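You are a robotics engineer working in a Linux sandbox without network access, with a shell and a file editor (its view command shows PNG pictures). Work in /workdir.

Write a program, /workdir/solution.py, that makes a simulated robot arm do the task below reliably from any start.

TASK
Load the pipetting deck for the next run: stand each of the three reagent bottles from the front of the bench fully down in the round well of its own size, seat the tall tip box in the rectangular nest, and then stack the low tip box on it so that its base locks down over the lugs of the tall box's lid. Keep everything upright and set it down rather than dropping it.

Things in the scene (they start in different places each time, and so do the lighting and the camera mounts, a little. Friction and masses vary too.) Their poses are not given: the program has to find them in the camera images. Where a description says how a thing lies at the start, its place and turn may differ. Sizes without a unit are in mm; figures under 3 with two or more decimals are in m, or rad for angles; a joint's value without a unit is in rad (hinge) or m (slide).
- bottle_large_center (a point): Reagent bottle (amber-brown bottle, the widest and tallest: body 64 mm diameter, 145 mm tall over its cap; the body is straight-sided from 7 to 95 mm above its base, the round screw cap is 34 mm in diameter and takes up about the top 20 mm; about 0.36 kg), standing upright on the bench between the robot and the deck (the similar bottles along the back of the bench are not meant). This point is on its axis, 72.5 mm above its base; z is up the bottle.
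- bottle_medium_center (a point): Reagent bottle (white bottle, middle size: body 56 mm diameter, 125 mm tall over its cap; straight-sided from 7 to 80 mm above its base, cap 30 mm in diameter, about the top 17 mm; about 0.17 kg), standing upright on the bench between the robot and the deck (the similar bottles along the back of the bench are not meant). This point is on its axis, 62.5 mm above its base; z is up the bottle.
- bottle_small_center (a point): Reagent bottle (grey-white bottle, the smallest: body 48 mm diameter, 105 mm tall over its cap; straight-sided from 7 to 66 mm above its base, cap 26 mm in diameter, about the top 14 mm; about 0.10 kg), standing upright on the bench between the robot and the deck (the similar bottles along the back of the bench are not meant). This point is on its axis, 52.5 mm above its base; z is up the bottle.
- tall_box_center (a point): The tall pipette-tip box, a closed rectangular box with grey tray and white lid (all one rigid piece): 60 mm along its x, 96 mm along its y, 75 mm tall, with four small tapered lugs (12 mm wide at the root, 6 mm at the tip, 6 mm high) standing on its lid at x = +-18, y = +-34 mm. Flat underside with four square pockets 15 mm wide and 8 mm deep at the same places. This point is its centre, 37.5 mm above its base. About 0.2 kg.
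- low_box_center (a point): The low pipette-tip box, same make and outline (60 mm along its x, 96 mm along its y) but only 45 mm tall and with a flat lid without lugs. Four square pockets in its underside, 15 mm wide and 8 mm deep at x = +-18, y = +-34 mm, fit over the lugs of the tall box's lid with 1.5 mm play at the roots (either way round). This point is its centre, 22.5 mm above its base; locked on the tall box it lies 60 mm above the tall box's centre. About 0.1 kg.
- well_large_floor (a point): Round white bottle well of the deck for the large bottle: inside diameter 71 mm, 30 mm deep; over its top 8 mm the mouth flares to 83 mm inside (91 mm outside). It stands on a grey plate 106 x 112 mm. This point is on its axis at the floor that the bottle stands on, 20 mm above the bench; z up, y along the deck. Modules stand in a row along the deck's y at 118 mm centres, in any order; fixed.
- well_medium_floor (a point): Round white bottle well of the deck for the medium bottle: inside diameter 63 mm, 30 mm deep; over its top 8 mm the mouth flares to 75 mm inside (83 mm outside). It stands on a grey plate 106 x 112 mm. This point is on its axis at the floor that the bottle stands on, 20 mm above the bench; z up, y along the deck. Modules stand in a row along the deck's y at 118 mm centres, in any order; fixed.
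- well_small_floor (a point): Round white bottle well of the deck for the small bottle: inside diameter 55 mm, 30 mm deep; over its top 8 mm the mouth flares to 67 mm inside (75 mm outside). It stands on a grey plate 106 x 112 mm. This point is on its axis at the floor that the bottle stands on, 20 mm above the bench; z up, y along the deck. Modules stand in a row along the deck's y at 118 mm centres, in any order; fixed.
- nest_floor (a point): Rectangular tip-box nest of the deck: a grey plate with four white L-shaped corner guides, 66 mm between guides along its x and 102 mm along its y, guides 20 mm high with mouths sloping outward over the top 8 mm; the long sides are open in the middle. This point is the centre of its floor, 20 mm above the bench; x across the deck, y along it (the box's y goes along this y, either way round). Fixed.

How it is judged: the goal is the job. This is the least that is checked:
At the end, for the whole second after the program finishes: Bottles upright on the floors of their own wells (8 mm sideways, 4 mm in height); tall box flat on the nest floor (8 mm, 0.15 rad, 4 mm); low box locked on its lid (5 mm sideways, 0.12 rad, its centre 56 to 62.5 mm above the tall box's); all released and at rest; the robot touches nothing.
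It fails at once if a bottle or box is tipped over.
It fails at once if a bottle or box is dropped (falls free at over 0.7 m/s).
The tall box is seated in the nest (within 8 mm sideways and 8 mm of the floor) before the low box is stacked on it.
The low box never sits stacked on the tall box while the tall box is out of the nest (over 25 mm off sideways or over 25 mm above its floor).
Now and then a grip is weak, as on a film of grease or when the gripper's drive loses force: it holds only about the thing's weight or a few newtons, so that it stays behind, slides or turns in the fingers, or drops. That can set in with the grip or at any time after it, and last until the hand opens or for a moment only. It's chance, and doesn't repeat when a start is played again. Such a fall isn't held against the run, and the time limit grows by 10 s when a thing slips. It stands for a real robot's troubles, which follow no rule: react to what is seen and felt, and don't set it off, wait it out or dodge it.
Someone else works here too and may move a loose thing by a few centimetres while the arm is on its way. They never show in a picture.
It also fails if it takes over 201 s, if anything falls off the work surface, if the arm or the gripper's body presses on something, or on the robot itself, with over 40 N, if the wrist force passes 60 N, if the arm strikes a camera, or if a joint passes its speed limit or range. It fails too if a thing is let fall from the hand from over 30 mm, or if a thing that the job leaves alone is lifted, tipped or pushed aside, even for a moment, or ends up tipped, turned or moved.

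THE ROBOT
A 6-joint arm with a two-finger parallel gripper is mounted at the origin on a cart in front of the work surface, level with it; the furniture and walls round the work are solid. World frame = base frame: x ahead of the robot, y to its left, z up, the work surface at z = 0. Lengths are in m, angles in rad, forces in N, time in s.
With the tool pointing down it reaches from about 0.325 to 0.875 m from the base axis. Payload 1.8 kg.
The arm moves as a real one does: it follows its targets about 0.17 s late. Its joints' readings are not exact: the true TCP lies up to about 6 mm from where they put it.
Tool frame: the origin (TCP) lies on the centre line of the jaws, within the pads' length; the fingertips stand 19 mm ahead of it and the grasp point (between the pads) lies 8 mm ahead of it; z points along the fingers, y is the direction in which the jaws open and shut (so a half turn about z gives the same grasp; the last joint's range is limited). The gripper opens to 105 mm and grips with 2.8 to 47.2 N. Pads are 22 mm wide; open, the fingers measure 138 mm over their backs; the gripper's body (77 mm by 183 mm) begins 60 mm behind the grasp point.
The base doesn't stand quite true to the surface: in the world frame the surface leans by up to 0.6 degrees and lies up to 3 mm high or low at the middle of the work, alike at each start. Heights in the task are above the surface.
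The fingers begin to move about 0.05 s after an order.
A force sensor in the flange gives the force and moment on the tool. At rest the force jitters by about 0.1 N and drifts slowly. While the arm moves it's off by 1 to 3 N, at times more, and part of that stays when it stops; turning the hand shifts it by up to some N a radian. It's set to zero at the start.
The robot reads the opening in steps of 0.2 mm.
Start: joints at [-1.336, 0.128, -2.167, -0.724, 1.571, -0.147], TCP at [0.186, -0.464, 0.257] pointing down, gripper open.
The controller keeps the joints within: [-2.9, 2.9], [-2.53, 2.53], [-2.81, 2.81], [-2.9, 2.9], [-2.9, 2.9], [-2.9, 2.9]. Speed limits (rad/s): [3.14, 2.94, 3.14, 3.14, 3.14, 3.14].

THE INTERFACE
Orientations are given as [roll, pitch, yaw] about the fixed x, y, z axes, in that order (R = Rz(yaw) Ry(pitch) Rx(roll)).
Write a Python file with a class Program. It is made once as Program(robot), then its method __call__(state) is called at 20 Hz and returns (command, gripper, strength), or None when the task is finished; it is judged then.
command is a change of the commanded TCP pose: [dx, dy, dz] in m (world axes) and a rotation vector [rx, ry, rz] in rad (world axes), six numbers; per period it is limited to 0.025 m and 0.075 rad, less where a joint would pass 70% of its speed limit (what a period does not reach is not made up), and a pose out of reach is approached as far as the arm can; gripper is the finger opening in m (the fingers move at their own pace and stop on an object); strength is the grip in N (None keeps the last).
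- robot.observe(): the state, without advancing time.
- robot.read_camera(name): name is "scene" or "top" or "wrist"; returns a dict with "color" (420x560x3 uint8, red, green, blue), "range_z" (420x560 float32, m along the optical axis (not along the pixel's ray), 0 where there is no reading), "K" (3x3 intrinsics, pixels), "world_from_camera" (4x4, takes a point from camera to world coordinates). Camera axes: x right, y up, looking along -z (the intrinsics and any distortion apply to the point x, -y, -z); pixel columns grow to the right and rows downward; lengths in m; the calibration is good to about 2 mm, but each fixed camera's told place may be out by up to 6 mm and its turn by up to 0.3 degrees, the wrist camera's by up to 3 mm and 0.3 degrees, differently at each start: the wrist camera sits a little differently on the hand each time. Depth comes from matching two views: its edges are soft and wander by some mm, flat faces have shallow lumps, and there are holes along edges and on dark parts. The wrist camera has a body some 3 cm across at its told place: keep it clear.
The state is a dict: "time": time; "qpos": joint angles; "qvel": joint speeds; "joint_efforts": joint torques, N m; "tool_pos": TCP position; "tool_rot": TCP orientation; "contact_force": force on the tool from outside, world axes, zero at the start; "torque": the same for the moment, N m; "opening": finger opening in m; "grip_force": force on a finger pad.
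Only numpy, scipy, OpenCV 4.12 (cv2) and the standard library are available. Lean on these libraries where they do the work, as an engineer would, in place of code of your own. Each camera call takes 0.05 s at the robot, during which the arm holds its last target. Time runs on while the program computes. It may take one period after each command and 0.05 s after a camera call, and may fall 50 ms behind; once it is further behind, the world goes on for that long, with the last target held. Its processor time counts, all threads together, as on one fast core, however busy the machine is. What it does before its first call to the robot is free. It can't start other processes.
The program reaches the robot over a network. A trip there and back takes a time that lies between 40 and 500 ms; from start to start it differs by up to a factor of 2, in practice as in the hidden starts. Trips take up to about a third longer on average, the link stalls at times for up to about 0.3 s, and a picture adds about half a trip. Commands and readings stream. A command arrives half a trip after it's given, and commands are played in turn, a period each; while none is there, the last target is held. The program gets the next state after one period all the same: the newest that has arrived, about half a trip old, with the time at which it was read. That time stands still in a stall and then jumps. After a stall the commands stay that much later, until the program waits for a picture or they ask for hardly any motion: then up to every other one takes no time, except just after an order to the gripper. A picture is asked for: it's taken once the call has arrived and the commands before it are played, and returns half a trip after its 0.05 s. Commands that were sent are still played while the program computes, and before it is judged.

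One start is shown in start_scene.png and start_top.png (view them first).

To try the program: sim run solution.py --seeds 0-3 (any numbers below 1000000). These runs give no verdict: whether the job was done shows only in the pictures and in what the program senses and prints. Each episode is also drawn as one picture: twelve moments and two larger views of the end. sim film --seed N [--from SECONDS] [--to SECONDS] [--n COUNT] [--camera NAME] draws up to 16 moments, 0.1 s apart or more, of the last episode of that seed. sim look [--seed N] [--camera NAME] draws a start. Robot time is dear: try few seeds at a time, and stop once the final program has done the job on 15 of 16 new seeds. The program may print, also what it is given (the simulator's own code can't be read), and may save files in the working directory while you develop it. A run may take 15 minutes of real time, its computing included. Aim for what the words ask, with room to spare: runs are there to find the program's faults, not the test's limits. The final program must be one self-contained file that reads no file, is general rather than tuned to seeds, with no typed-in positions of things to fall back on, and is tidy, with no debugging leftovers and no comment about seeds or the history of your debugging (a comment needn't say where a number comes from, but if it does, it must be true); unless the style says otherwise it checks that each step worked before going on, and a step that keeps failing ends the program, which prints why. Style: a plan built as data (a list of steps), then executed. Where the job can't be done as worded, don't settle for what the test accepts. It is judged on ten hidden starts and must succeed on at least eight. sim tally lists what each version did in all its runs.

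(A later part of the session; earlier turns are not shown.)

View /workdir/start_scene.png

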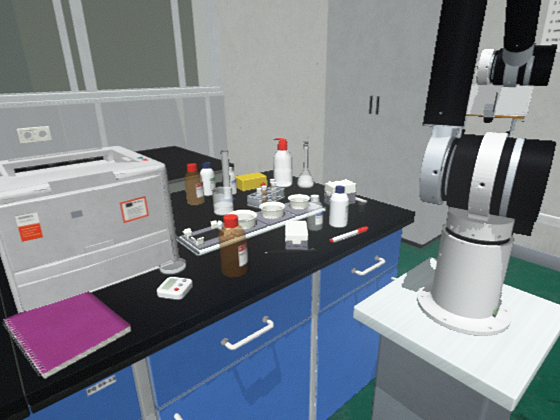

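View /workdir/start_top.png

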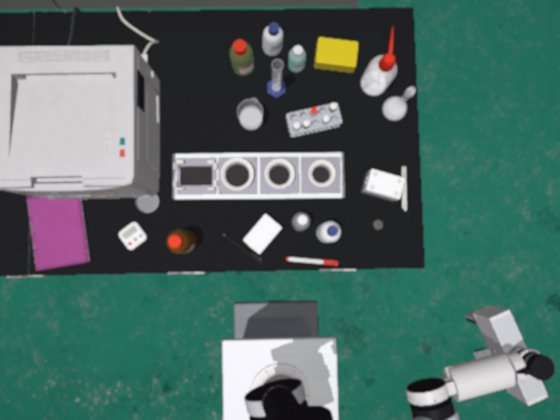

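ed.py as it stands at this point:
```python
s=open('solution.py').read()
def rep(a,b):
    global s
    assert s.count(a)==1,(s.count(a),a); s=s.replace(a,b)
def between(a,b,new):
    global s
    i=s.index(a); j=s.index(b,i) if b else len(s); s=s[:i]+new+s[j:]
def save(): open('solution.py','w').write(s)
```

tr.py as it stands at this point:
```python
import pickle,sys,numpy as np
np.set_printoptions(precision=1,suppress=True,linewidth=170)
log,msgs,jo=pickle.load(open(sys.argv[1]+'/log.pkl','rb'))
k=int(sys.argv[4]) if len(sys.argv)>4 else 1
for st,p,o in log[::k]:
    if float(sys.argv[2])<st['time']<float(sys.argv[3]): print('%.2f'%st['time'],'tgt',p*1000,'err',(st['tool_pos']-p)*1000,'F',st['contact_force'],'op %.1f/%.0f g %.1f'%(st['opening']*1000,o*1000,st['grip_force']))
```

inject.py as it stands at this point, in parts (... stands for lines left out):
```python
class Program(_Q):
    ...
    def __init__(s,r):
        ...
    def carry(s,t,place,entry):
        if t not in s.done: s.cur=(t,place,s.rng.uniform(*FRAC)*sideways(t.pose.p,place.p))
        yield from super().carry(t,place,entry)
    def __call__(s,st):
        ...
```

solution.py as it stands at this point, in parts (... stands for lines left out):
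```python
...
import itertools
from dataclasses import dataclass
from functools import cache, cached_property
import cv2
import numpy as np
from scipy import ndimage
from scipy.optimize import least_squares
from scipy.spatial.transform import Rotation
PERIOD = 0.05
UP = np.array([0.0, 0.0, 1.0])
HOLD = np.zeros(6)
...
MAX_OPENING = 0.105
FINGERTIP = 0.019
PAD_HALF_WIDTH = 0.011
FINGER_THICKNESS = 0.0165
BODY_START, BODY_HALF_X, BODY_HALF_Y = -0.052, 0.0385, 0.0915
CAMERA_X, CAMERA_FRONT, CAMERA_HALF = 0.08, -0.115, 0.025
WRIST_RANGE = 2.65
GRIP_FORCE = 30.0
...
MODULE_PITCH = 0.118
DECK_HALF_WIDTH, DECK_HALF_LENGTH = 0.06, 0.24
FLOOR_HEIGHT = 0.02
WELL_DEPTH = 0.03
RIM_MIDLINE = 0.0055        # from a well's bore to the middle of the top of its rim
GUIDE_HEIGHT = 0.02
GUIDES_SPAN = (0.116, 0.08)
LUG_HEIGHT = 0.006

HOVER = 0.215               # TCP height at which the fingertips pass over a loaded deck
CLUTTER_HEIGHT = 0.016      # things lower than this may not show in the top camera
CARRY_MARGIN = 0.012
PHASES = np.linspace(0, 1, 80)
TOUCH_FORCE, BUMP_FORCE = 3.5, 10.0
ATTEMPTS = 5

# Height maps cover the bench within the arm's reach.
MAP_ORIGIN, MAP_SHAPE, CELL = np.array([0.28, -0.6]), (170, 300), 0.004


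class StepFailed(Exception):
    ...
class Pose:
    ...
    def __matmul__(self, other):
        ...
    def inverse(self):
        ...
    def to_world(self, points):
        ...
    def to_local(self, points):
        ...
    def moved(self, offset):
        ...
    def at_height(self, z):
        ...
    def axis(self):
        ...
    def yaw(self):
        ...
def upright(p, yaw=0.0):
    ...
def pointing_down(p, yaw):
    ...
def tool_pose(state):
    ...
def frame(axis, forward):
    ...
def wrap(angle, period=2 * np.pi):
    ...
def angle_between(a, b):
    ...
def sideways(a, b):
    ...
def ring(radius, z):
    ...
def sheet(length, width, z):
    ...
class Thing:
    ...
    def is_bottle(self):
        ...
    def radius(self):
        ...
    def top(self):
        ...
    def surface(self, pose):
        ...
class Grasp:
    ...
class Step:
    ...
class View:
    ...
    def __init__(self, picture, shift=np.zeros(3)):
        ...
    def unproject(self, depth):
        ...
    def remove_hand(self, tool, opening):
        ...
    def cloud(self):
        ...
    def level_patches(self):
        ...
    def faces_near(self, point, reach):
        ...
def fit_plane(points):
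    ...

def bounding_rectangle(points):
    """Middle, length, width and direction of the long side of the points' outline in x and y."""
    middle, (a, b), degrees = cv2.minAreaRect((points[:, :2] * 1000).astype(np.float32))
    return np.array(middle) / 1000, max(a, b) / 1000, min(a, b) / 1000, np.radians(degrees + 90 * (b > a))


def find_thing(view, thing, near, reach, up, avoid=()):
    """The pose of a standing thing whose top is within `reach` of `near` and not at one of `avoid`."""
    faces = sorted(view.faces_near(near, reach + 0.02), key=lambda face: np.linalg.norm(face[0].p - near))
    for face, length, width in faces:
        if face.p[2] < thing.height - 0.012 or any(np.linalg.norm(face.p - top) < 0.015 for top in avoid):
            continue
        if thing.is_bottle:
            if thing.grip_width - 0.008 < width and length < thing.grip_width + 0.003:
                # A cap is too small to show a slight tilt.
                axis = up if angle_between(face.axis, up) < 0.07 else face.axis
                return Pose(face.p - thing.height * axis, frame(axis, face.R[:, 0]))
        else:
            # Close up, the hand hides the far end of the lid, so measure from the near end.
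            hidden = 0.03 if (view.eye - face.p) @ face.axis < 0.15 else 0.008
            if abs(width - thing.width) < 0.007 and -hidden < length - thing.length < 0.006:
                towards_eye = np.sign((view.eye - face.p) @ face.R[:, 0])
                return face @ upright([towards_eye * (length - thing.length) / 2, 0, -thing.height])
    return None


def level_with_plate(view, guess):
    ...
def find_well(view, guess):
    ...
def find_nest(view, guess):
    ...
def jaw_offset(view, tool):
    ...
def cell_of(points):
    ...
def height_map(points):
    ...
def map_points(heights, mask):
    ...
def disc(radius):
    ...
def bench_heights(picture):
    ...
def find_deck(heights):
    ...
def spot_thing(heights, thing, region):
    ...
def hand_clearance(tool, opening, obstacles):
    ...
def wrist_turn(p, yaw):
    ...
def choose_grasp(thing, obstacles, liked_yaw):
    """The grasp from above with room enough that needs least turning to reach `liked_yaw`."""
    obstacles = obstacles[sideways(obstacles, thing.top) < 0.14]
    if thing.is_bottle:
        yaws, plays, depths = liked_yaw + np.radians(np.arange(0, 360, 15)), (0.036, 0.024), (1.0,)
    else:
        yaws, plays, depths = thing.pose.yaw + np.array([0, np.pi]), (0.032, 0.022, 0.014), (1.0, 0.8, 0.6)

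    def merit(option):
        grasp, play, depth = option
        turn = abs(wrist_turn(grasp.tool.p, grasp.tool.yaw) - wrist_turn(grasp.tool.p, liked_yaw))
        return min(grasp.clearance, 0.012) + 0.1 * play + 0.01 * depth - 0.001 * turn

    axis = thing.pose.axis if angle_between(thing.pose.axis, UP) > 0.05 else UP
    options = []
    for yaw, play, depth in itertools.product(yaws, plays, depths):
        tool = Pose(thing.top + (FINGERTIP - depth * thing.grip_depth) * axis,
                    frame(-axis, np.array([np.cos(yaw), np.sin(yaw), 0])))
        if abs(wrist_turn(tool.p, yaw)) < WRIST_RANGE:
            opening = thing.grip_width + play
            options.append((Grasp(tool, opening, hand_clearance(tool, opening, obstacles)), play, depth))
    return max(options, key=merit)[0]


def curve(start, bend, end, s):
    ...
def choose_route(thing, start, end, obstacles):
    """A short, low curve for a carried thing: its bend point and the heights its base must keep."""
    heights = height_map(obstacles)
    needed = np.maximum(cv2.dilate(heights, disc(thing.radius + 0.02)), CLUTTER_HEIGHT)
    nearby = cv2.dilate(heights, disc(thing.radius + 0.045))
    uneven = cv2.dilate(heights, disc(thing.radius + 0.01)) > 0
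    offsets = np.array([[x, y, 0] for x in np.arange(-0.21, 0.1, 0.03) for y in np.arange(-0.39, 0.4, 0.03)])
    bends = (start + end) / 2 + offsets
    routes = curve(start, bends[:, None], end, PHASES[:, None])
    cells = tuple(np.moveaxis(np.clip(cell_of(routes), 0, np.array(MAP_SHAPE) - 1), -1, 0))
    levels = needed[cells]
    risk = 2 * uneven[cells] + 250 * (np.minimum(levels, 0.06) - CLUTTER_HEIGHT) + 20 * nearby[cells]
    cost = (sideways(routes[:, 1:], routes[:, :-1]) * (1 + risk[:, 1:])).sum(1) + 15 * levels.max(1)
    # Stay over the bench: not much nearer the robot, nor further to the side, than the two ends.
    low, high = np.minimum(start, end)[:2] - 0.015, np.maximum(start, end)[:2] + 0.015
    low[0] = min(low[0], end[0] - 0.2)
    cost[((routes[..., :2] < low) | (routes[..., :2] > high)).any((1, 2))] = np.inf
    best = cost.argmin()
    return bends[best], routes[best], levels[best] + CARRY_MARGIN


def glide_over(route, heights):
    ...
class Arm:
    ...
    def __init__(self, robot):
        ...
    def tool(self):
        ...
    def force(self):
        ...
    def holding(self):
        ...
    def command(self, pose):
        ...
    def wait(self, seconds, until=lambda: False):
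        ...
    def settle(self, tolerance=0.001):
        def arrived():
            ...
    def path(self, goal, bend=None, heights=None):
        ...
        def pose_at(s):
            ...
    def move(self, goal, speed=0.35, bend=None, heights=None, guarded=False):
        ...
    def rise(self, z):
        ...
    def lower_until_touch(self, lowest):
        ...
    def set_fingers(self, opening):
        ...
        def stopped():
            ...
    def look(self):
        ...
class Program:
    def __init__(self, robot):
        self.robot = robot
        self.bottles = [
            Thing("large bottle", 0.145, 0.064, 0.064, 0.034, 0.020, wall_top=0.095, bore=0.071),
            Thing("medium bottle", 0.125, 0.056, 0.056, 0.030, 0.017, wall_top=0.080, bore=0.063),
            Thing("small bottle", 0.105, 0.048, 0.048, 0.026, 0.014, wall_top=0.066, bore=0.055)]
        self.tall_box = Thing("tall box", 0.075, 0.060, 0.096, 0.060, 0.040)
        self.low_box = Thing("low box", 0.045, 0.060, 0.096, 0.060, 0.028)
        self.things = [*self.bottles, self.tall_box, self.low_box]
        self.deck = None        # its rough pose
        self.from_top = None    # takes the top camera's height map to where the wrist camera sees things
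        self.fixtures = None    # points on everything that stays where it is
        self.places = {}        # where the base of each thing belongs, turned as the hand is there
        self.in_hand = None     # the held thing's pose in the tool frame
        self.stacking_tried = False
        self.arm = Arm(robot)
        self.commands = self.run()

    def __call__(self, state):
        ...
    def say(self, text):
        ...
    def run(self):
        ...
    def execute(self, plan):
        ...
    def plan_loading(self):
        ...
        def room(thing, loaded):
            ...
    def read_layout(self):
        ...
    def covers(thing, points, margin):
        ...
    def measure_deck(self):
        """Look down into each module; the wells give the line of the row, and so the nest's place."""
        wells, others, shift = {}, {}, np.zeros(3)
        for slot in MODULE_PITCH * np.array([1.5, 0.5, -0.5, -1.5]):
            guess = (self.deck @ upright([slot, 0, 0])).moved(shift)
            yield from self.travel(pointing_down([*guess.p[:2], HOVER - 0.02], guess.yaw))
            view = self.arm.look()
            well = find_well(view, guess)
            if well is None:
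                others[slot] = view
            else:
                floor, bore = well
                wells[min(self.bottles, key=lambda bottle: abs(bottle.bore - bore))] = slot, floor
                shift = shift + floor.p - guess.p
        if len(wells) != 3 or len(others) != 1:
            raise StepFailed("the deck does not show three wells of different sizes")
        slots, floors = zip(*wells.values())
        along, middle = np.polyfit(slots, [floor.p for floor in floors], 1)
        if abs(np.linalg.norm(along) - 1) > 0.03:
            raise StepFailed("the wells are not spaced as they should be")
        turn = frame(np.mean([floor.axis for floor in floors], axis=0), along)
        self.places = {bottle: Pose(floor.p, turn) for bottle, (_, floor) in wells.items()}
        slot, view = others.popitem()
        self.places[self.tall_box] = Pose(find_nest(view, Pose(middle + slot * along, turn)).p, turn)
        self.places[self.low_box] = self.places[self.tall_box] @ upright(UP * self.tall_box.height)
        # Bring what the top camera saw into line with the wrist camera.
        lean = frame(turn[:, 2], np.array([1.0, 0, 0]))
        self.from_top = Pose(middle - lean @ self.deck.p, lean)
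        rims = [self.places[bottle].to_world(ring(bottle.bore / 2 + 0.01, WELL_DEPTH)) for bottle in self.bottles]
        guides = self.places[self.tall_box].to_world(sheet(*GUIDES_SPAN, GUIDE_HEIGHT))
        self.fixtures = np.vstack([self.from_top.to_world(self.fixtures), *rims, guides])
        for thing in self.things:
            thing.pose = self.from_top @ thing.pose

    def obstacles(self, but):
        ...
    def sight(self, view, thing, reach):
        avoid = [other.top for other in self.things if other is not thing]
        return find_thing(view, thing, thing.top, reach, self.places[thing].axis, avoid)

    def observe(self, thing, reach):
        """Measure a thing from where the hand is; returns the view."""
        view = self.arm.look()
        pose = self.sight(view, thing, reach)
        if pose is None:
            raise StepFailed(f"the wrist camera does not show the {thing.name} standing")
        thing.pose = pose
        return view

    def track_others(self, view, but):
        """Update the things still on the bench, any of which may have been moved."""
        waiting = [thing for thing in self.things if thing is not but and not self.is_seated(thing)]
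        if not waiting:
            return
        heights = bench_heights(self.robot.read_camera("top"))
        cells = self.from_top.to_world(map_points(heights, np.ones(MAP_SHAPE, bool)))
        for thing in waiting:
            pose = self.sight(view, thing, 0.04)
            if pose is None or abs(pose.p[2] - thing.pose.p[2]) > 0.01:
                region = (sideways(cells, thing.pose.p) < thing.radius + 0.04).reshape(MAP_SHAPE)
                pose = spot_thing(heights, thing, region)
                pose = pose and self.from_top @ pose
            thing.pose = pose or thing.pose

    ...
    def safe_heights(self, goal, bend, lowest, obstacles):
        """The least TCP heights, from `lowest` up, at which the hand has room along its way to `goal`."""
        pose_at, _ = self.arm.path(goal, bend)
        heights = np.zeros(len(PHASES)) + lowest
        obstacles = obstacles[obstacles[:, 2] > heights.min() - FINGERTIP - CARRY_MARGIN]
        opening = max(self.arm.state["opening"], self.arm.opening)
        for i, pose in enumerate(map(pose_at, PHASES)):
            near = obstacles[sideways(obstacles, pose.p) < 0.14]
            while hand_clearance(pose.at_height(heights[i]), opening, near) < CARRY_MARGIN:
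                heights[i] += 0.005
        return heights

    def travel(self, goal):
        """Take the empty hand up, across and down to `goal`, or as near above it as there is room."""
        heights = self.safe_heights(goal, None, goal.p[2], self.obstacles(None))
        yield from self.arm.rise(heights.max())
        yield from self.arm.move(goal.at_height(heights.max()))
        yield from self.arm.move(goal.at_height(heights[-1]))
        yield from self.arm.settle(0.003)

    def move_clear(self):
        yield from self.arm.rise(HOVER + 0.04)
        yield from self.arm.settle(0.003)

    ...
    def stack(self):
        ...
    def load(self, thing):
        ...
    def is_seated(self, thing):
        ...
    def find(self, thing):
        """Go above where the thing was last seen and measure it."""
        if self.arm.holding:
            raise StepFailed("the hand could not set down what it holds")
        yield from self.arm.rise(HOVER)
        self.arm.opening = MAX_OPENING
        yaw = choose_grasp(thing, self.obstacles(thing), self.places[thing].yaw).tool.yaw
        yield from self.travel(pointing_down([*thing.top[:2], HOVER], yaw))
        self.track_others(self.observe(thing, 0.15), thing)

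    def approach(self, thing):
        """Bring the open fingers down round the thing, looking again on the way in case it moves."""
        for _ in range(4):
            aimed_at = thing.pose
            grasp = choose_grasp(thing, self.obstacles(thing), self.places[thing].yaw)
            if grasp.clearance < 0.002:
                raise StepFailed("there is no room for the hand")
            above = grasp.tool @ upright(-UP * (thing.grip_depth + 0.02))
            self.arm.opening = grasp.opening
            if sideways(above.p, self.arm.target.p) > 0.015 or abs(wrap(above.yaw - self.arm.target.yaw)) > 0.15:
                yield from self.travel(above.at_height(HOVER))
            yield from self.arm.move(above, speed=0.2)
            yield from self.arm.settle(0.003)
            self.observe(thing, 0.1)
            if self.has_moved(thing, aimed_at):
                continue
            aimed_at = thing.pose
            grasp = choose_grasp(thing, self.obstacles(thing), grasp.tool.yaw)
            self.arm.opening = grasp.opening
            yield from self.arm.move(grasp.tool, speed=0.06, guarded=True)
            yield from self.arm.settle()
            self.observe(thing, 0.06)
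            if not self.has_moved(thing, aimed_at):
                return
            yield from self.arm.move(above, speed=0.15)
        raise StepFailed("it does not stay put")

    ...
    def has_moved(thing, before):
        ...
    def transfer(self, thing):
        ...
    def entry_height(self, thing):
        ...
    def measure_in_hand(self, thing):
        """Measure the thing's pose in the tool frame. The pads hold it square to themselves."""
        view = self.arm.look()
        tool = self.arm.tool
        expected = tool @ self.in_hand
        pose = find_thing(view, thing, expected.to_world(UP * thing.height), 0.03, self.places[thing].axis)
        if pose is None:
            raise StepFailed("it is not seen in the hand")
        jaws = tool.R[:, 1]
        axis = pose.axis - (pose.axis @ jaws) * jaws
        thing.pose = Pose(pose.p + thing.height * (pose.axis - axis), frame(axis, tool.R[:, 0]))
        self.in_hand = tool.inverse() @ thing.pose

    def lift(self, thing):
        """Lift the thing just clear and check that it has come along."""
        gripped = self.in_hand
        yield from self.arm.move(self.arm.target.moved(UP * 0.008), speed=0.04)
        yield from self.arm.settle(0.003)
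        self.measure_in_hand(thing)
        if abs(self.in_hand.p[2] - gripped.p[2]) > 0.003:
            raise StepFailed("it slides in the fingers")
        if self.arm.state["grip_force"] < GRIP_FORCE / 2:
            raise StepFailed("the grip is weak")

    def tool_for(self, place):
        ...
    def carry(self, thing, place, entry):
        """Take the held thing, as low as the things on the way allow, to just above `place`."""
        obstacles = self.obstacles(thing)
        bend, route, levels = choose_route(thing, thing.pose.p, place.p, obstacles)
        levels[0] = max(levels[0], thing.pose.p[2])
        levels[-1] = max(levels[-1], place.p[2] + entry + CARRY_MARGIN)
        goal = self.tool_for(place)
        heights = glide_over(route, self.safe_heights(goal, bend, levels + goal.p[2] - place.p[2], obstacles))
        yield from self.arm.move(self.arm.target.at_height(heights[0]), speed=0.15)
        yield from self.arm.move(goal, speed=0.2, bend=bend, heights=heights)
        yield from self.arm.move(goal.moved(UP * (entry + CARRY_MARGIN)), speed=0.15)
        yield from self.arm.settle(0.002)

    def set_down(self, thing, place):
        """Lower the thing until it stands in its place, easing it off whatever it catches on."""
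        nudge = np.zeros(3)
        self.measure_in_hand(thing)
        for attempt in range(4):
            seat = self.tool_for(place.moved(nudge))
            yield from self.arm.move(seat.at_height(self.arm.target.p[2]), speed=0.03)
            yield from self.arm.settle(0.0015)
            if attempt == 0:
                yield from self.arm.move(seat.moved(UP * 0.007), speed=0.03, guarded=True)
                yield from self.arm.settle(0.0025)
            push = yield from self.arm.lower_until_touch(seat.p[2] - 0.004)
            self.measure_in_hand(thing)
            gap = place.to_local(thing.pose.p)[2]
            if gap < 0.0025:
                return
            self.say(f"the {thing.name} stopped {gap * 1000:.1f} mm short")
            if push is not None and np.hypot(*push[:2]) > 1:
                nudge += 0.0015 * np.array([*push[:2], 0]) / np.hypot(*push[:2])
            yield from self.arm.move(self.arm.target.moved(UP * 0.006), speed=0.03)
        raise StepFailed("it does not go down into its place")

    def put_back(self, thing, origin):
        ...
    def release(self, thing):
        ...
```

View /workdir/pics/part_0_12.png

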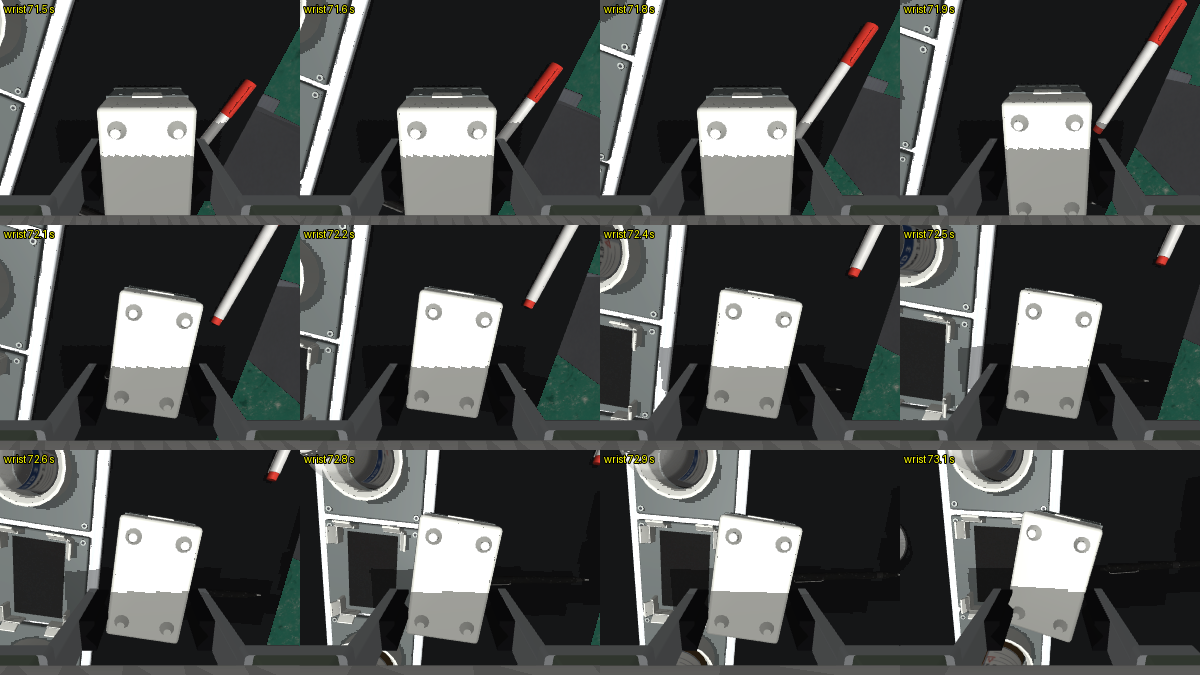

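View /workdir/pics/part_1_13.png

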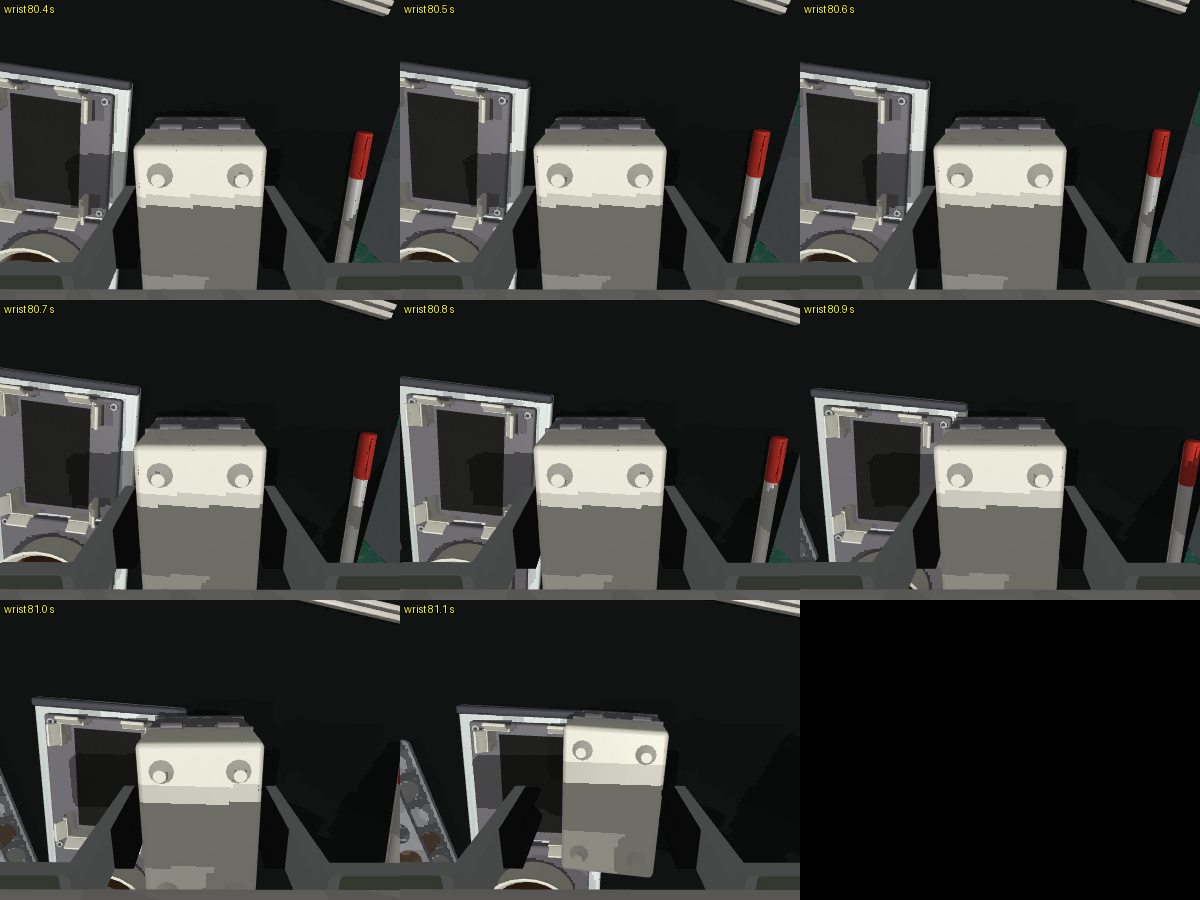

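```bash
cd /workdir; cat > t5.py <<'E'
import pickle,glob,numpy as np,solution as S
np.set_printoptions(precision=1,suppress=True,linewidth=170)
for f in sorted(glob.glob('d/r_6220_340/0*'))[-4:]:
    n,im,st=pickle.load(open(f,'rb'))
    if n!='wrist': continue
    tool=S.tool_pose(st); v=S.View(im); v.remove_hand(tool,st['opening'])
    print(f,tool.p*1000)
    for p,l,w in v.faces_near(tool.p,.2): print('   ',p.p*1000,p.axis*100,round(l*1000),round(w*1000))
E
python3 t5.py
```

```text
d/r_6220_340/047_114.5.pkl [582.6 -24.  216.2]
    [ 605.5 -135.4  164.8] [ -0.3   1.  100. ] 28 10
    [476.2 -37.7  61.9] [  0.2  -1.3 100. ] 95 43
    [749.9 -84.1  69.7] [ 2.5  2.4 99.9] 16 15
    [ 770.7 -103.    35.6] [  1.5  -2.6 100. ] 139 63
    [616.5 -29.2  96.7] [  0.4  -1.1 100. ] 93 58
    [743.8 -56.8  70. ] [-0.4 -4.7 99.9] 16 15
    [625.1  86.6 127.8] [ 3.2 -1.2 99.9] 23 21
d/r_6220_340/048_115.0.pkl [582.5 -24.  216.2]
    [ 605.6 -135.7  164.9] [ -1.9  -0.1 100. ] 28 10
    [476.1 -37.8  61.9] [  0.2  -1.3 100. ] 95 43
    [750.2 -84.3  69.6] [ 5.8  1.8 99.8] 17 15
    [ 770.7 -102.7   35.2] [ 5.  -1.1 99.9] 140 65
    [616.3 -29.7  96.8] [  0.3  -1.2 100. ] 93 58
    [743.7 -56.3  70. ] [  0.3   0.5 100. ] 16 15
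    [625.7  86.3 127.8] [ 3.1 -2.3 99.9] 23 21
d/r_6220_340/049_115.5.pkl [582.6 -24.  216.2]
    [ 605.8 -135.7  164.9] [ -0.4  -0.7 100. ] 28 10
    [476.1 -37.5  62. ] [  0.4  -1.3 100. ] 95 43
    [749.4 -84.3  69.7] [ -2.4  -0.6 100. ] 17 16
    [ 759.5 -105.6   35.4] [11.1  1.3 99.4] 140 41
    [616.5 -29.5  96.8] [  0.3  -1.1 100. ] 93 57
    [744.2 -57.   69.8] [-0.7 -6.9 99.8] 16 15
    [625.8  86.1 127.7] [  2.7  -0.4 100. ] 24 21
d/r_6220_340/050_116.0.pkl [582.5 -23.9 216.2]
    [ 605.6 -135.5  164.9] [ -0.3  -3.  100. ] 28 10
    [476.3 -37.6  62. ] [  0.4  -1.3 100. ] 94 43
    [749.9 -83.7  69.6] [  0.9   1.3 100. ] 16 15
    [765.7 -80.9  36.8] [ 2.7  6.1 99.8] 94 65
    [616.6 -29.4  96.8] [  0.4  -1.3 100. ] 93 57
    [744.1 -57.   70. ] [ 1.7 -6.  99.8] 16 16
    [625.8  86.6 127.7] [ 3.1 -2.7 99.9] 24 21
```

```bash
cd /workdir; python3 - <<'E'
from ed import *
rep("near, reach, up, avoid=()","near, reach, bench, avoid=()")
rep('''        if face.p[2] < thing.height - 0.012 or any(np.linalg.norm(face.p - top) < 0.015 for top in avoid):
''','''        too_low = bench.to_local(face.p)[2] < thing.height - 0.006
        if too_low or any(np.linalg.norm(face.p - top) < 0.015 for top in avoid):
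''')
rep("axis = up if angle_between(face.axis, up) < 0.07","axis = bench.axis if angle_between(face.axis, bench.axis) < 0.07")
rep("abs(width - thing.width) < 0.007 and","-0.007 < width - thing.width < 0.004 and")
rep("reach, self.places[thing].axis, avoid","reach, self.bench, avoid")
rep("0.03, self.places[thing].axis)","0.03, self.bench)")
rep("self.from_top = None    # takes the top camera's height map to where the wrist camera sees things","self.bench = None       # the frame of the top camera's height map, as the wrist camera sees it")
import ed; ed.s=ed.s.replace("self.from_top","self.bench")
rep('0.060, 0.040)','0.060, 0.026)'); rep('0.060, 0.028)','0.060, 0.024)')
rep("(1.0, 0.8, 0.6)","(1.0, 0.7)")
rep("CLUTTER_HEIGHT = 0.016      # things lower than this may not show in the top camera\nCARRY_MARGIN = 0.012\n","LOWEST_CARRY = 0.03         # clears flat clutter that the top camera may miss\nHAND_MARGIN = 0.012\n")
rep('''its bend point and the heights its base must keep."""''','''its bend point, its points, and the heights under them."""''')
rep("needed = np.maximum(cv2.dilate(heights, disc(thing.radius + 0.02)), CLUTTER_HEIGHT)","below = cv2.dilate(heights, disc(thing.radius + 0.02))")
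rep("levels = needed[cells]","levels = below[cells]")
rep("250 * (np.minimum(levels, 0.06) - CLUTTER_HEIGHT)","250 * np.clip(levels - 0.015, 0, 0.045)")
rep("levels[best] + CARRY_MARGIN","levels[best]")
rep("FINGERTIP - CARRY_MARGIN","FINGERTIP - HAND_MARGIN"); rep("< CARRY_MARGIN","< HAND_MARGIN")
between('''        """Take the held thing, as low''','''        goal = self.tool_for(place)
        heights''','''        """Take the held thing to above `place`.

        It goes low, so that a fall is short, but higher above everything than the fingers reach
        down it, so that if it slides it leaves the fingers before it can be dragged into something.
        """
        obstacles = self.obstacles(thing)
        bend, route, below = choose_route(thing, thing.pose.p, place.p, obstacles)
        below[-1] = max(below[-1], place.p[2] + entry)
        levels = np.maximum(below + thing.grip_depth + 0.005, LOWEST_CARRY)
        levels[0] = max(levels[0], thing.pose.p[2])
''')
rep("        yield from self.arm.move(goal.moved(UP * (entry + CARRY_MARGIN)), speed=0.15)\n        yield from self.arm.settle(0.002)\n","        yield from self.arm.settle(0.003)\n")
rep("seat.moved(UP * 0.007), speed=0.03,","seat.moved(UP * 0.007), speed=0.045,")
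between('''        yaw = choose_grasp(thing, self.obstacles(thing), self.places[thing].yaw).tool.yaw''','    def approach','''        yaw = choose_grasp(thing, self.obstacles(thing), self.places[thing].yaw).tool.yaw
        for aside, higher in ((0, 0), (0.07, 0.06), (-0.07, 0.06)):
            yield from self.travel(pointing_down(thing.top * [1, 1, 0] + [0, aside, HOVER + higher], yaw))
            view = self.arm.look()
            pose = self.sight(view, thing, 0.15)
            if pose is not None:
                thing.pose = pose
                self.track_others(view, thing)
                return
        raise StepFailed("it is not standing near where it was last seen; it may have fallen over")

''')
rep('''"""Measure a thing from where the hand is; returns the view."""
        view = self.arm.look()
        pose = self.sight(view, thing, reach)
''','''"""Measure a thing from where the hand is."""
        pose = self.sight(self.arm.look(), thing, reach)
''')
rep("        thing.pose = pose\n        return view\n","        thing.pose = pose\n")
rep("ATTEMPTS = 5","ATTEMPTS = 4")
ed.save()
E
rm -r d/r_*
(cat solution.py hook.py; echo "FRAC=(.35,.9)"; sed 's/if t not in s.done:/if t not in s.done and not t.is_bottle:/' inject.py) > inj.py;  sim run inj.py --seeds 12-13 | grep -v "hand top"
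(cat solution.py hook.py; echo "FRAC=(.01,.06)"; cat inject.py) > inj2.py;  sim run inj2.py --seeds 16-17 | grep -v "hand top"
```

```text
seed 12: ran (143.86 s, 7.1 s of it while the program computed)
  peaks (forces smoothed over 0.04 s; joint_speed as a share of its limit): {'wrist_N': 13.11, 'joint_speed': 0.39}
  printed:
       0.0 s  read the layout: done
       9.3 s  measure the deck: done
          seat large bottle [ 0.4  0.8 -0.2] yaw 0.000 tilt 0.000 True
      26.4 s  seat the large bottle: done
          seat medium bottle [1.7 0.8 0.1] yaw 0.000 tilt 0.000 True
      42.7 s  seat the medium bottle: done
          seat small bottle [ 0.9 -0.6 -0.1] yaw 0.000 tilt 0.000 True
      60.8 s  seat the small bottle: done
       INJECT tall box 70.2167 [466.1 -32.7  42.7]
      70.9 s  seat the tall box: try 1 failed, it slipped out of the fingers
          seat tall box [0.3 1.  0.2] yaw -0.006 tilt 0.002 True
      89.5 s  seat the tall box: done
     101.1 s  stack the low box: try 1 failed, it slides in the fingers
          seat tall box [-0.1  1.4  0. ] yaw -0.002 tilt 0.002 True
       INJECT low box 113.375 [431.1 222.6  30. ]
     113.9 s  stack the low box: try 2 failed, it slipped out of the fingers
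          seat tall box [-0.6  1.6 -0. ] yaw 0.006 tilt 0.003 True
          seat low box [-0.4  1.1  0.4] yaw 0.003 tilt 0.002 True
     134.6 s  stack the low box: done
          seat medium bottle [ 1.1  0.8 -0. ] yaw 0.000 tilt 0.000 True
     136.9 s  confirm the medium bottle: done
          seat small bottle [ 0.3  0.2 -0.3] yaw 0.000 tilt 0.000 True
     138.4 s  confirm the small bottle: done
          seat low box [-0.6  1.4  0.4] yaw -0.008 tilt 0.001 True
     140.0 s  confirm the low box: done
          seat large bottle [-0.   0.5 -0.2] yaw 0.000 tilt 0.000 True
     141.4 s  confirm the large bottle: done
     142.4 s  move clear: done
     142.4 s  the deck is loaded
    /workdir/d/r_6380_500
seed 13: ran (137.46 s, 6.18 s of it while the program computed)
  peaks (forces smoothed over 0.04 s; joint_speed as a share of its limit): {'wrist_N': 15.83, 'joint_speed': 0.32}; upsets: ['bottle_large was moved 32 mm at 3.6 s']
  printed:
       0.0 s  read the layout: done
       9.9 s  measure the deck: done
          seat large bottle [ 0.3 -0.1 -0.2] yaw 0.000 tilt 0.000 True
      29.6 s  seat the large bottle: done
          seat medium bottle [ 1.  -0.4 -0.1] yaw 0.000 tilt 0.000 True
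      46.4 s  seat the medium bottle: done
          seat small bottle [ 0.4 -0.1 -0.1] yaw 0.000 tilt 0.000 True
      66.2 s  seat the small bottle: done
       INJECT tall box 75.7167 [ 536.  -157.1   70.6]
      76.4 s  seat the tall box: try 1 failed, it slipped out of the fingers
          seat tall box [0.6 0.5 0.2] yaw 0.005 tilt 0.001 True
      94.9 s  seat the tall box: done
       INJECT low box 107.5667 [476.1 -84.1  51.8]
     108.2 s  stack the low box: try 1 failed, it slipped out of the fingers
          seat tall box [ 0.6  0.4 -0. ] yaw 0.008 tilt 0.002 True
          seat low box [1.  1.1 0.4] yaw 0.004 tilt 0.003 True
     128.4 s  stack the low box: done
          seat low box [0.7 0.9 0.4] yaw 0.002 tilt 0.003 True
     129.6 s  confirm the low box: done
          seat large bottle [ 0.4 -0.2 -0.3] yaw 0.000 tilt 0.000 True
     131.4 s  confirm the large bottle: done
          seat small bottle [ 0.5 -0.5 -0.3] yaw 0.000 tilt 0.000 True
     133.1 s  confirm the small bottle: done
          seat medium bottle [ 1.  -0.  -0.1] yaw 0.000 tilt 0.000 True
     134.8 s  confirm the medium bottle: done
     135.8 s  move clear: done
     135.8 s  the deck is loaded
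    /workdir/d/r_6580_340
seed 12 drawn, picture: /workdir/pics/film_20_12.png
seed 13 drawn, picture: /workdir/pics/film_20_13.png
2 run
seed 16: ran (50.69 s, 3.77 s of it while the program computed)
  peaks (forces smoothed over 0.04 s; joint_speed as a share of its limit): {'wrist_N': 5.02, 'joint_speed': 0.3}; upsets: ['bottle_large was moved 20 mm at 5.1 s']
  printed:
       0.0 s  read the layout: done
       8.9 s  measure the deck: done
       INJECT large bottle 20.5917 [641.  191.   77.2]
      21.3 s  seat the large bottle: try 1 failed, it slipped out of the fingers
          seat large bottle [-2.6  1.5 -0.3] yaw 0.000 tilt 0.000 True
      22.6 s  seat the large bottle: done
       INJECT medium bottle 33.4083 [ 624.8 -157.3   72.5]
      34.0 s  seat the medium bottle: try 1 failed, it slipped out of the fingers
      38.7 s  seat the medium bottle: try 2 failed, it is not standing near where it was last seen; it may have fallen over
      44.0 s  seat the medium bottle: try 3 failed, it is not standing near where it was last seen; it may have fallen over
      49.1 s  seat the medium bottle: try 4 failed, it is not standing near where it was last seen; it may have fallen over
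      49.1 s  giving up: could not seat the medium bottle
    /workdir/d/r_6420_140
seed 17: ran (47.41 s, 3.61 s of it while the program computed)
  peaks (forces smoothed over 0.04 s; joint_speed as a share of its limit): {'wrist_N': 3.75, 'joint_speed': 0.3}
  printed:
       0.0 s  read the layout: done
       9.6 s  measure the deck: done
      20.7 s  seat the large bottle: try 1 failed, it slides in the fingers
      29.0 s  seat the large bottle: try 2 failed, it slides in the fingers
       INJECT large bottle 40.1333 [610.2  50.9  77. ]
      40.8 s  seat the large bottle: try 3 failed, it slipped out of the fingers
      45.9 s  seat the large bottle: try 4 failed, it is not standing near where it was last seen; it may have fallen over
      45.9 s  giving up: could not seat the large bottle
    /workdir/d/r_6180_20
seed 16 drawn, picture: /workdir/pics/film_22_16.png
seed 17 drawn, picture: /workdir/pics/film_22_17.png
2 run
```

```bash
cd /workdir; python3 tr.py d/r_6180_20 17.6 20 2; echo; python3 tr.py d/r_6180_20 26.2 28.4 2; echo; python3 tr.py d/r_6180_20 34 40.5 6; sim film --seed 17 --from 39.8 --to 41.6 --n 12 --camera wrist;sim film --seed 16 --from 33.2 --to 35 --n 12 --camera wrist
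```

View /workdir/pics/film_22_16.png

```text
17.89 tgt [ 541.7 -366.1  142.7] err [0.6 0.2 0.3] F [1.  0.4 0.7] op 69.9/0 g 0.0
17.99 tgt [ 541.7 -366.1  142.7] err [0.5 0.1 0.3] F [0.7 0.4 0.5] op 66.9/0 g 0.0
18.09 tgt [ 541.7 -366.1  142.7] err [0.5 0.1 0.3] F [0.6 0.4 0.4] op 50.9/0 g 0.0
18.19 tgt [ 541.7 -366.1  142.7] err [ 0.3 -0.2  0.3] F [ 1.4 -0.5 -0.6] op 32.4/0 g 25.7
18.28 tgt [ 541.7 -366.1  142.7] err [-0.  -0.7  0.3] F [1.1 0.8 1.5] op 32.2/0 g 30.0
18.38 tgt [ 541.7 -366.1  144.2] err [-0.1 -0.8 -1.2] F [1.2 0.4 1.3] op 32.2/0 g 30.0
18.48 tgt [ 541.7 -366.1  147.6] err [-0.1 -0.8 -4.6] F [1.1 0.4 1.3] op 32.4/0 g 14.6
18.59 tgt [ 541.7 -366.1  150.3] err [-0.1 -0.8 -7.3] F [1.2 0.6 1.3] op 32.4/0 g 14.5
18.69 tgt [ 541.7 -366.1  150.7] err [-0.1 -0.8 -7.7] F [1.6 1.  1.6] op 32.4/0 g 14.5
18.79 tgt [ 541.7 -366.1  150.7] err [-0.6 -0.5 -7.6] F [ 1.7 -0.1  0.3] op 32.2/0 g 14.5
18.88 tgt [ 541.7 -366.1  150.7] err [-1.3  0.1 -5.8] F [ 1.4  0.1 -0.6] op 32.2/0 g 14.5
18.99 tgt [ 541.7 -366.1  150.7] err [-1.3  0.2 -2.5] F [ 0.9  0.1 -0.5] op 32.0/0 g 14.5
19.09 tgt [ 541.7 -366.1  150.7] err [-1.3  0.2 -1.3] F [ 1.  -0.1 -0.8] op 31.8/58 g 14.5
19.47 tgt [ 541.7 -366.1  150.7] err [-0.8 -0.2 -0.2] F [ 0.5  0.2 -0.8] op 31.8/58 g 14.5
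19.56 tgt [ 541.7 -366.1  150.7] err [-0.5 -0.5  0.3] F [ 1.  -0.  -0.2] op 33.8/58 g 0.0
19.67 tgt [ 541.7 -366.1  150.7] err [-0.3 -0.7  0.7] F [0.9 0.1 0.1] op 50.7/58 g 0.0
19.77 tgt [ 541.7 -366.1  151.7] err [-0.2 -0.8 -0.2] F [ 0.8  0.4 -0.2] op 57.1/58 g 0.0
19.86 tgt [ 541.7 -366.1  159.3] err [-0.2 -0.8 -7.7] F [ 0.6 -0.1 -0.2] op 57.9/58 g 0.0
19.96 tgt [ 541.7 -366.1  172.1] err [ -0.1  -0.9 -20.5] F [ 0.7  0.2 -0.6] op 57.9/58 g 0.0

26.24 tgt [ 539.7 -365.7  142.7] err [ 0.  -0.5  0.2] F [1.  0.3 0.4] op 69.9/0 g 0.0
26.35 tgt [ 539.7 -365.7  142.7] err [ 0.  -0.5  0.3] F [ 1.2 -0.1  0.4] op 59.5/0 g 0.0
26.45 tgt [ 539.7 -365.7  142.7] err [ 0.  -0.5  0.3] F [1.1 0.2 0.1] op 41.6/0 g 0.0
26.55 tgt [ 539.7 -365.7  142.7] err [ 0.  -0.5  0.3] F [0.2 0.6 0.4] op 32.0/0 g 29.9
26.64 tgt [ 539.7 -365.7  143.1] err [ 0.  -0.5 -0.1] F [0.4 0.3 0.8] op 32.0/0 g 29.9
26.74 tgt [ 539.7 -365.7  145.8] err [ 0.1 -0.5 -2.8] F [1.6 0.3 1.5] op 32.2/0 g 16.2
26.84 tgt [ 539.7 -365.7  149.2] err [ 0.1 -0.5 -6.2] F [1.8 0.2 1.5] op 32.2/0 g 15.3
26.95 tgt [ 539.7 -365.7  150.7] err [ 0.1 -0.5 -7.7] F [1.5 0.2 1.4] op 32.2/0 g 15.3
27.05 tgt [ 539.7 -365.7  150.7] err [ 0.1 -0.5 -7.7] F [1.8 0.1 1.1] op 32.2/0 g 15.3
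27.15 tgt [ 539.7 -365.7  150.7] err [-0.8  0.2 -7.1] F [ 1.7  0.  -1.1] op 32.2/0 g 15.3
27.25 tgt [ 539.7 -365.7  150.7] err [-1.1  0.4 -4.1] F [ 0.7 -0.  -0.6] op 32.0/0 g 15.3
27.34 tgt [ 539.7 -365.7  150.7] err [-1.1  0.4 -1.9] F [ 0.8  0.2 -0.4] op 31.8/0 g 15.3
27.66 tgt [ 539.7 -365.7  150.7] err [-1.4  0.5 -1.1] F [ 1.7 -0.4 -0.2] op 31.8/58 g 15.3
27.76 tgt [ 539.7 -365.7  150.7] err [-0.8  0.1 -0.4] F [ 1.   0.4 -0.6] op 31.8/58 g 15.3
27.87 tgt [ 539.7 -365.7  150.7] err [-0.3 -0.4  0.4] F [0.7 0.1 0. ] op 42.0/58 g 0.0
27.96 tgt [ 539.7 -365.7  150.7] err [-0.2 -0.5  0.7] F [1.  0.3 0.2] op 55.1/58 g 0.0
28.07 tgt [ 539.7 -365.7  154.7] err [-0.1 -0.6 -3.2] F [1.2 0.2 0.1] op 57.7/58 g 0.0
28.17 tgt [ 539.7 -365.7  165.3] err [ -0.1  -0.7 -13.8] F [ 0.8  0.1 -0. ] op 57.9/58 g 0.0
28.26 tgt [ 539.7 -365.7  179.3] err [ -0.   -0.6 -27.6] F [0.8 0.1 0.2] op 58.1/58 g 0.0
28.36 tgt [ 539.7 -365.7  192.1] err [ -0.5  -0.3 -38.3] F [ 0.6  0.4 -0.6] op 58.1/58 g 0.0

34.10 tgt [ 537.9 -365.   142.7] err [-0.2 -0.9  0.4] F [ 1.  -0.   0.6] op 69.9/70 g 0.0
34.74 tgt [ 537.9 -365.   142.7] err [-0.2 -0.9  0.3] F [ 1.2 -0.2  0.8] op 59.5/0 g 0.0
35.04 tgt [ 537.9 -365.   143.1] err [-0.3 -0.8 -0.2] F [ 1.1 -0.6  3.8] op 32.0/0 g 29.9
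35.34 tgt [ 537.9 -365.   150.7] err [-0.3 -0.9 -7.8] F [ 1.1 -0.4  3.7] op 32.0/0 g 29.9
35.64 tgt [ 537.9 -365.   150.7] err [-1.7  0.4 -4.7] F [ 1.1  0.5 -1.9] op 32.0/0 g 29.8
36.29 tgt [ 537.9 -365.   162.5] err [ -0.5  -0.9 -11.2] F [ 0.5  0.2 -2.5] op 32.0/0 g 29.8
36.58 tgt [ 537.7 -364.2  174.3] err [ -0.4  -1.6 -14. ] F [ 0.7 -0.3 -2.6] op 32.0/0 g 29.8
36.89 tgt [ 535.4 -353.1  176.4] err [  2.4 -13.2   0.3] F [ 0.8  0.2 -2.6] op 32.0/0 g 29.8
37.19 tgt [ 531.6 -333.6  191.4] err [  3.5 -22.9 -14.2] F [ 0.9  0.1 -2.6] op 32.0/0 g 29.8
37.49 tgt [ 526.4 -305.2  213.7] err [  6.8 -31.6 -20.8] F [ 1.9  0.3 -2.6] op 32.0/0 g 29.8
37.79 tgt [ 519.2 -259.   215.1] err [  8.3 -49.3  -1.4] F [ 1.5  0.2 -2.1] op 32.0/0 g 29.8
38.09 tgt [ 513.2 -205.3  215.5] err [  5.6 -56.9  -1.3] F [ 0.4  0.1 -1.8] op 32.0/0 g 29.8
38.39 tgt [ 510.5 -147.8  211.8] err [  3.1 -61.8   4.1] F [ 0.8 -0.2 -2.3] op 32.0/0 g 29.8
38.69 tgt [512.6 -96.4 190.7] err [ -1.3 -56.9  23.1] F [ 1.1  0.2 -3.4] op 32.0/0 g 29.8
38.98 tgt [522.9 -41.5 197. ] err [-10.6 -61.3  -1.1] F [ 0.8 -0.  -2.5] op 32.0/0 g 29.8
39.29 tgt [539.7  -2.2 220.9] err [-21.3 -43.7 -26. ] F [ 1.1  0.7 -3.9] op 32.0/0 g 29.8
39.49 tgt [567.3  29.4 221.2] err [-39.  -48.1  -8.3] F [ 1.2  0.6 -1.6] op 32.0/0 g 29.8
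39.89 tgt [594.5  44.5 221.2] err [-37.1 -24.    1.3] F [ 0.2 -0.1 -3.3] op 32.0/0 g 29.8
40.19 tgt [612.3  49.4 221.2] err [-27.1  -9.7   0.5] F [ 0.9  0.6 -2.9] op 32.0/0 g 29.8
40.49 tgt [617.1  50.3 221.2] err [-9.6 -2.7  1.4] F [1.1 0.3 0.6] op 37.0/0 g 0.0
picture: /workdir/pics/part_2_17.png
picture: /workdir/pics/part_3_16.png
```

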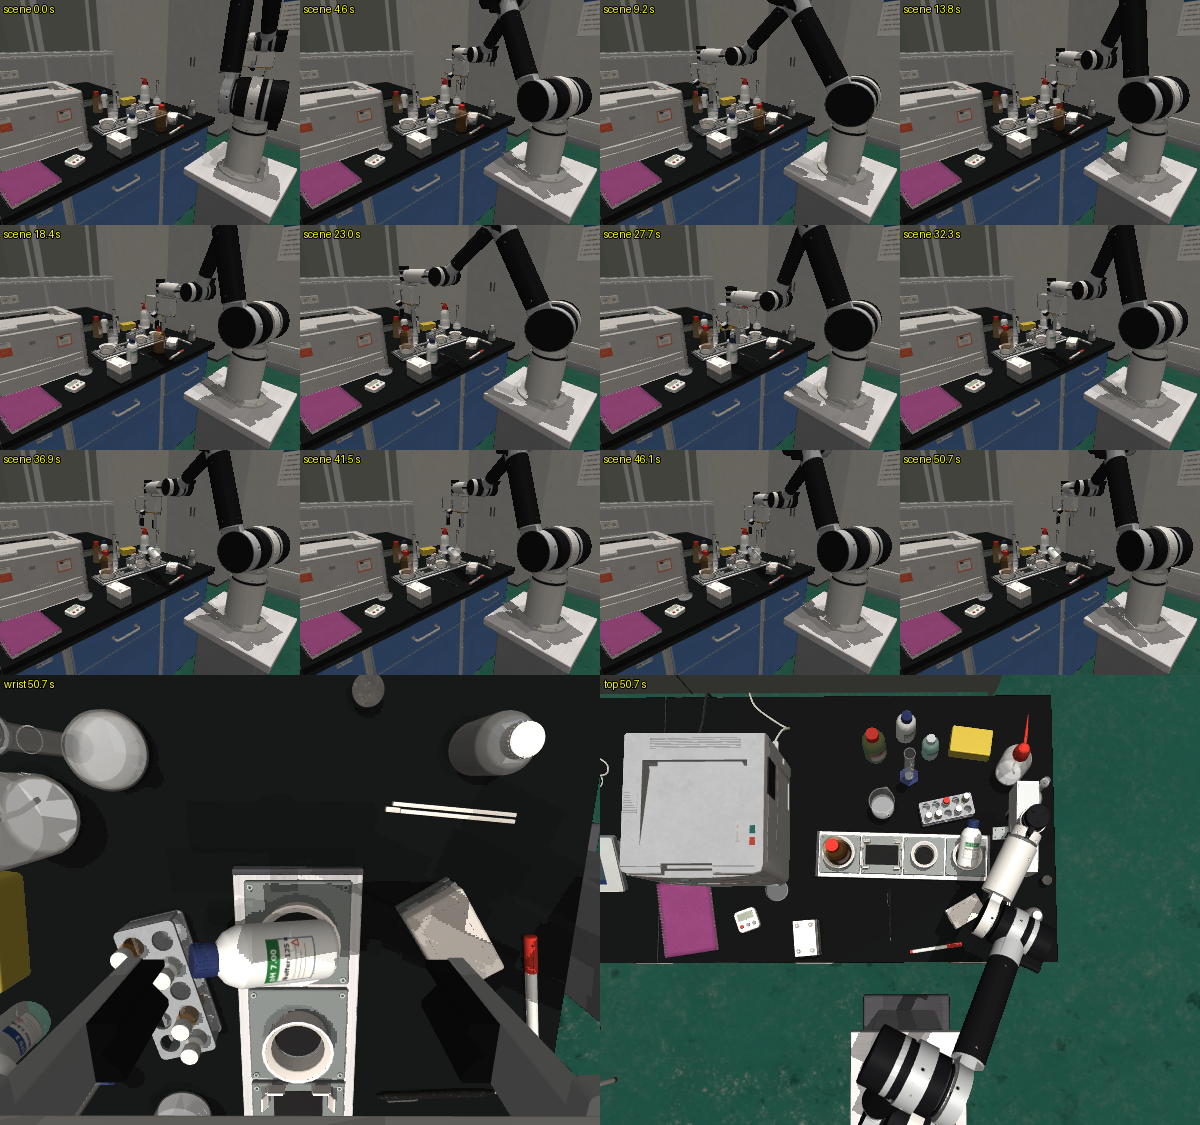

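```bash
cd /workdir; python3 - <<'E'
from ed import *
rep("ATTEMPTS = 4","ATTEMPTS = 6")
rep("< GRIP_FORCE / 2","< 0.8 * GRIP_FORCE")
rep("low[0] = min(low[0], end[0] - 0.2)","low[0] = min(low[0], high[0] - 0.215)")
save()
E
cat > inject3.py <<'E'

_Q=Program
class Program(_Q):
    "aims wrongly on the first try with each thing"
    def __init__(s,r): super().__init__(r); s.done=set()
    def set_down(s,t,place):
        if t not in s.done:
            s.done.add(t); e=dict(la=[.007,0,0],me=[0,-.013,0],sm=[0,.006,0],ta=[.0,-.0055,0],lo=[.0035,0,0])[t.name[:2]]; print('   OFFSET',t.name,e); place=place@upright(e)
        yield from super().set_down(t,place)
E
rm -r d/r_*; cat solution.py hook.py inject3.py > inj3.py; sim run inj3.py --seeds 18
```

```text
seed 18: ran (133.35 s, 3.75 s of it while the program computed)
  peaks (forces smoothed over 0.04 s; joint_speed as a share of its limit): {'wrist_N': 25.12, 'joint_speed': 0.32}; upsets: ['bottle_large was moved 35 mm at 9.9 s']
  printed:
       0.0 s  read the layout: done
       8.7 s  measure the deck: done
          17.2 hand top [0.1 0.1 0.1] pitch 0.010 F [ 1.2  1.3 -4.2] open 31.6 grip 29.9 off [-125.7 -153.9  -14.1]
       OFFSET large bottle [0.007, 0, 0]
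          20.0 hand top [-0.2  0.1 -0.7] pitch 0.009 F [ 0.9  0.8 -3.9] open 31.6 grip 29.9 off [ 0.3 -0.1 57.7]
          24.8 hand top [-0.1  0.  -0.7] pitch 0.008 F [-1.4  3.6  5.8] open 31.6 grip 30.4 off [7.8 1.6 0.6]
          seat large bottle [ 0.8 -0.2 -0.2] yaw 0.000 tilt 0.000 True
      26.6 s  seat the large bottle: done
          35.1 hand top [-0.9  0.1  3. ] pitch 0.009 F [ 1.3  0.5 -1.7] open 27.5 grip 29.9 off [-161.  -171.6  -13.1]
       OFFSET medium bottle [0, -0.013, 0]
          38.0 hand top [-0.9 -0.   2.6] pitch 0.009 F [ 0.7  0.8 -1.9] open 27.5 grip 29.9 off [ 0.3 -0.  54.1]
      49.6 s  seat the medium bottle: try 1 failed, the hand met something on the way down
          55.5 hand top [-0.5 -0.1  3.5] pitch 0.009 F [ 1.   0.5 -1.9] open 27.3 grip 29.9 off [-160.3 -173.4  -13.7]
          58.5 hand top [-0.4 -0.1  3. ] pitch 0.009 F [ 0.7  1.  -1.9] open 27.3 grip 29.9 off [ 0.3 -0.1 54.1]
          62.2 hand top [-0.6 -0.1  2.8] pitch 0.011 F [-1.1  1.4  9.3] open 27.3 grip 30.5 off [ 1.8  1.8 -0. ]
          seat medium bottle [ 2.5  0.4 -0.1] yaw 0.000 tilt 0.000 True
      63.9 s  seat the medium bottle: done
          71.7 hand top [-0.6  0.1  5.3] pitch 0.008 F [ 0.6  0.6 -0.9] open 23.3 grip 30.0 off [ 274.2 -185.5  -11.9]
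       OFFSET small bottle [0, 0.006, 0]
          75.7 hand top [-0.7 -0.2  5.5] pitch 0.009 F [ 0.5  1.1 -1. ] open 23.3 grip 30.0 off [ 0.1  0.1 50.5]
          79.8 hand top [-0.6 -0.   5.4] pitch 0.008 F [-8.   2.1 10.4] open 23.3 grip 30.8 off [0.5 7.1 0.4]
          seat small bottle [-0.6  3.4 -0.1] yaw 0.000 tilt 0.000 True
      81.4 s  seat the small bottle: done
          91.6 hand top [ 0.9 -0.  -6.8] pitch 0.004 F [ 1.3 -3.7 -1.7] open 59.9 grip 30.0 off [-346.9 -219.   -12.8]
       OFFSET tall box [0.0, -0.0055, 0]
          96.4 hand top [ 1.1  0.2 -6.8] pitch 0.004 F [ 0.5  1.  -1.8] open 59.9 grip 30.0 off [ 0.6 -0.5 62.6]
          103.5 hand top [ 0.7  0.  -6.8] pitch 0.011 F [-2.4  0.7 14.7] open 59.9 grip 29.9 off [-0.3 -2.6  0.6]
          seat tall box [-0.7 -3.1  0.1] yaw 0.003 tilt 0.002 True
     105.2 s  seat the tall box: done
          114.3 hand top [ 0.8 -0.1 -3.9] pitch 0.003 F [ 4.1  0.3 -1.3] open 59.9 grip 30.0 off [ 287.9 -159.9  -86. ]
       OFFSET low box [0.0035, 0, 0]
          119.2 hand top [ 1.2 -0.  -3.9] pitch 0.003 F [ 0.5  0.7 -0.3] open 59.9 grip 30.0 off [-0.6 -0.  36.2]
          122.8 hand top [ 0.8 -0.  -3.9] pitch 0.011 F [-1.   1.4  9.3] open 59.9 grip 30.0 off [3.5 1.5 0.4]
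          seat low box [3.2 1.  0.2] yaw 0.006 tilt 0.001 True
     124.4 s  stack the low box: done
          seat medium bottle [ 1.9  0.9 -0.1] yaw 0.000 tilt 0.000 True
     126.3 s  confirm the medium bottle: done
          seat low box [3.2 0.8 0.1] yaw 0.005 tilt 0.002 True
     127.8 s  confirm the low box: done
          seat large bottle [ 0.9 -0.1 -0.3] yaw 0.000 tilt 0.000 True
     129.3 s  confirm the large bottle: done
          seat small bottle [-0.5  3.3 -0.3] yaw 0.000 tilt 0.000 True
     130.9 s  confirm the small bottle: done
     131.9 s  move clear: done
     131.9 s  the deck is loaded
    /workdir/d/r_6380_-20
seed 18 drawn, picture: /workdir/pics/film_23_18.png
1 run
```

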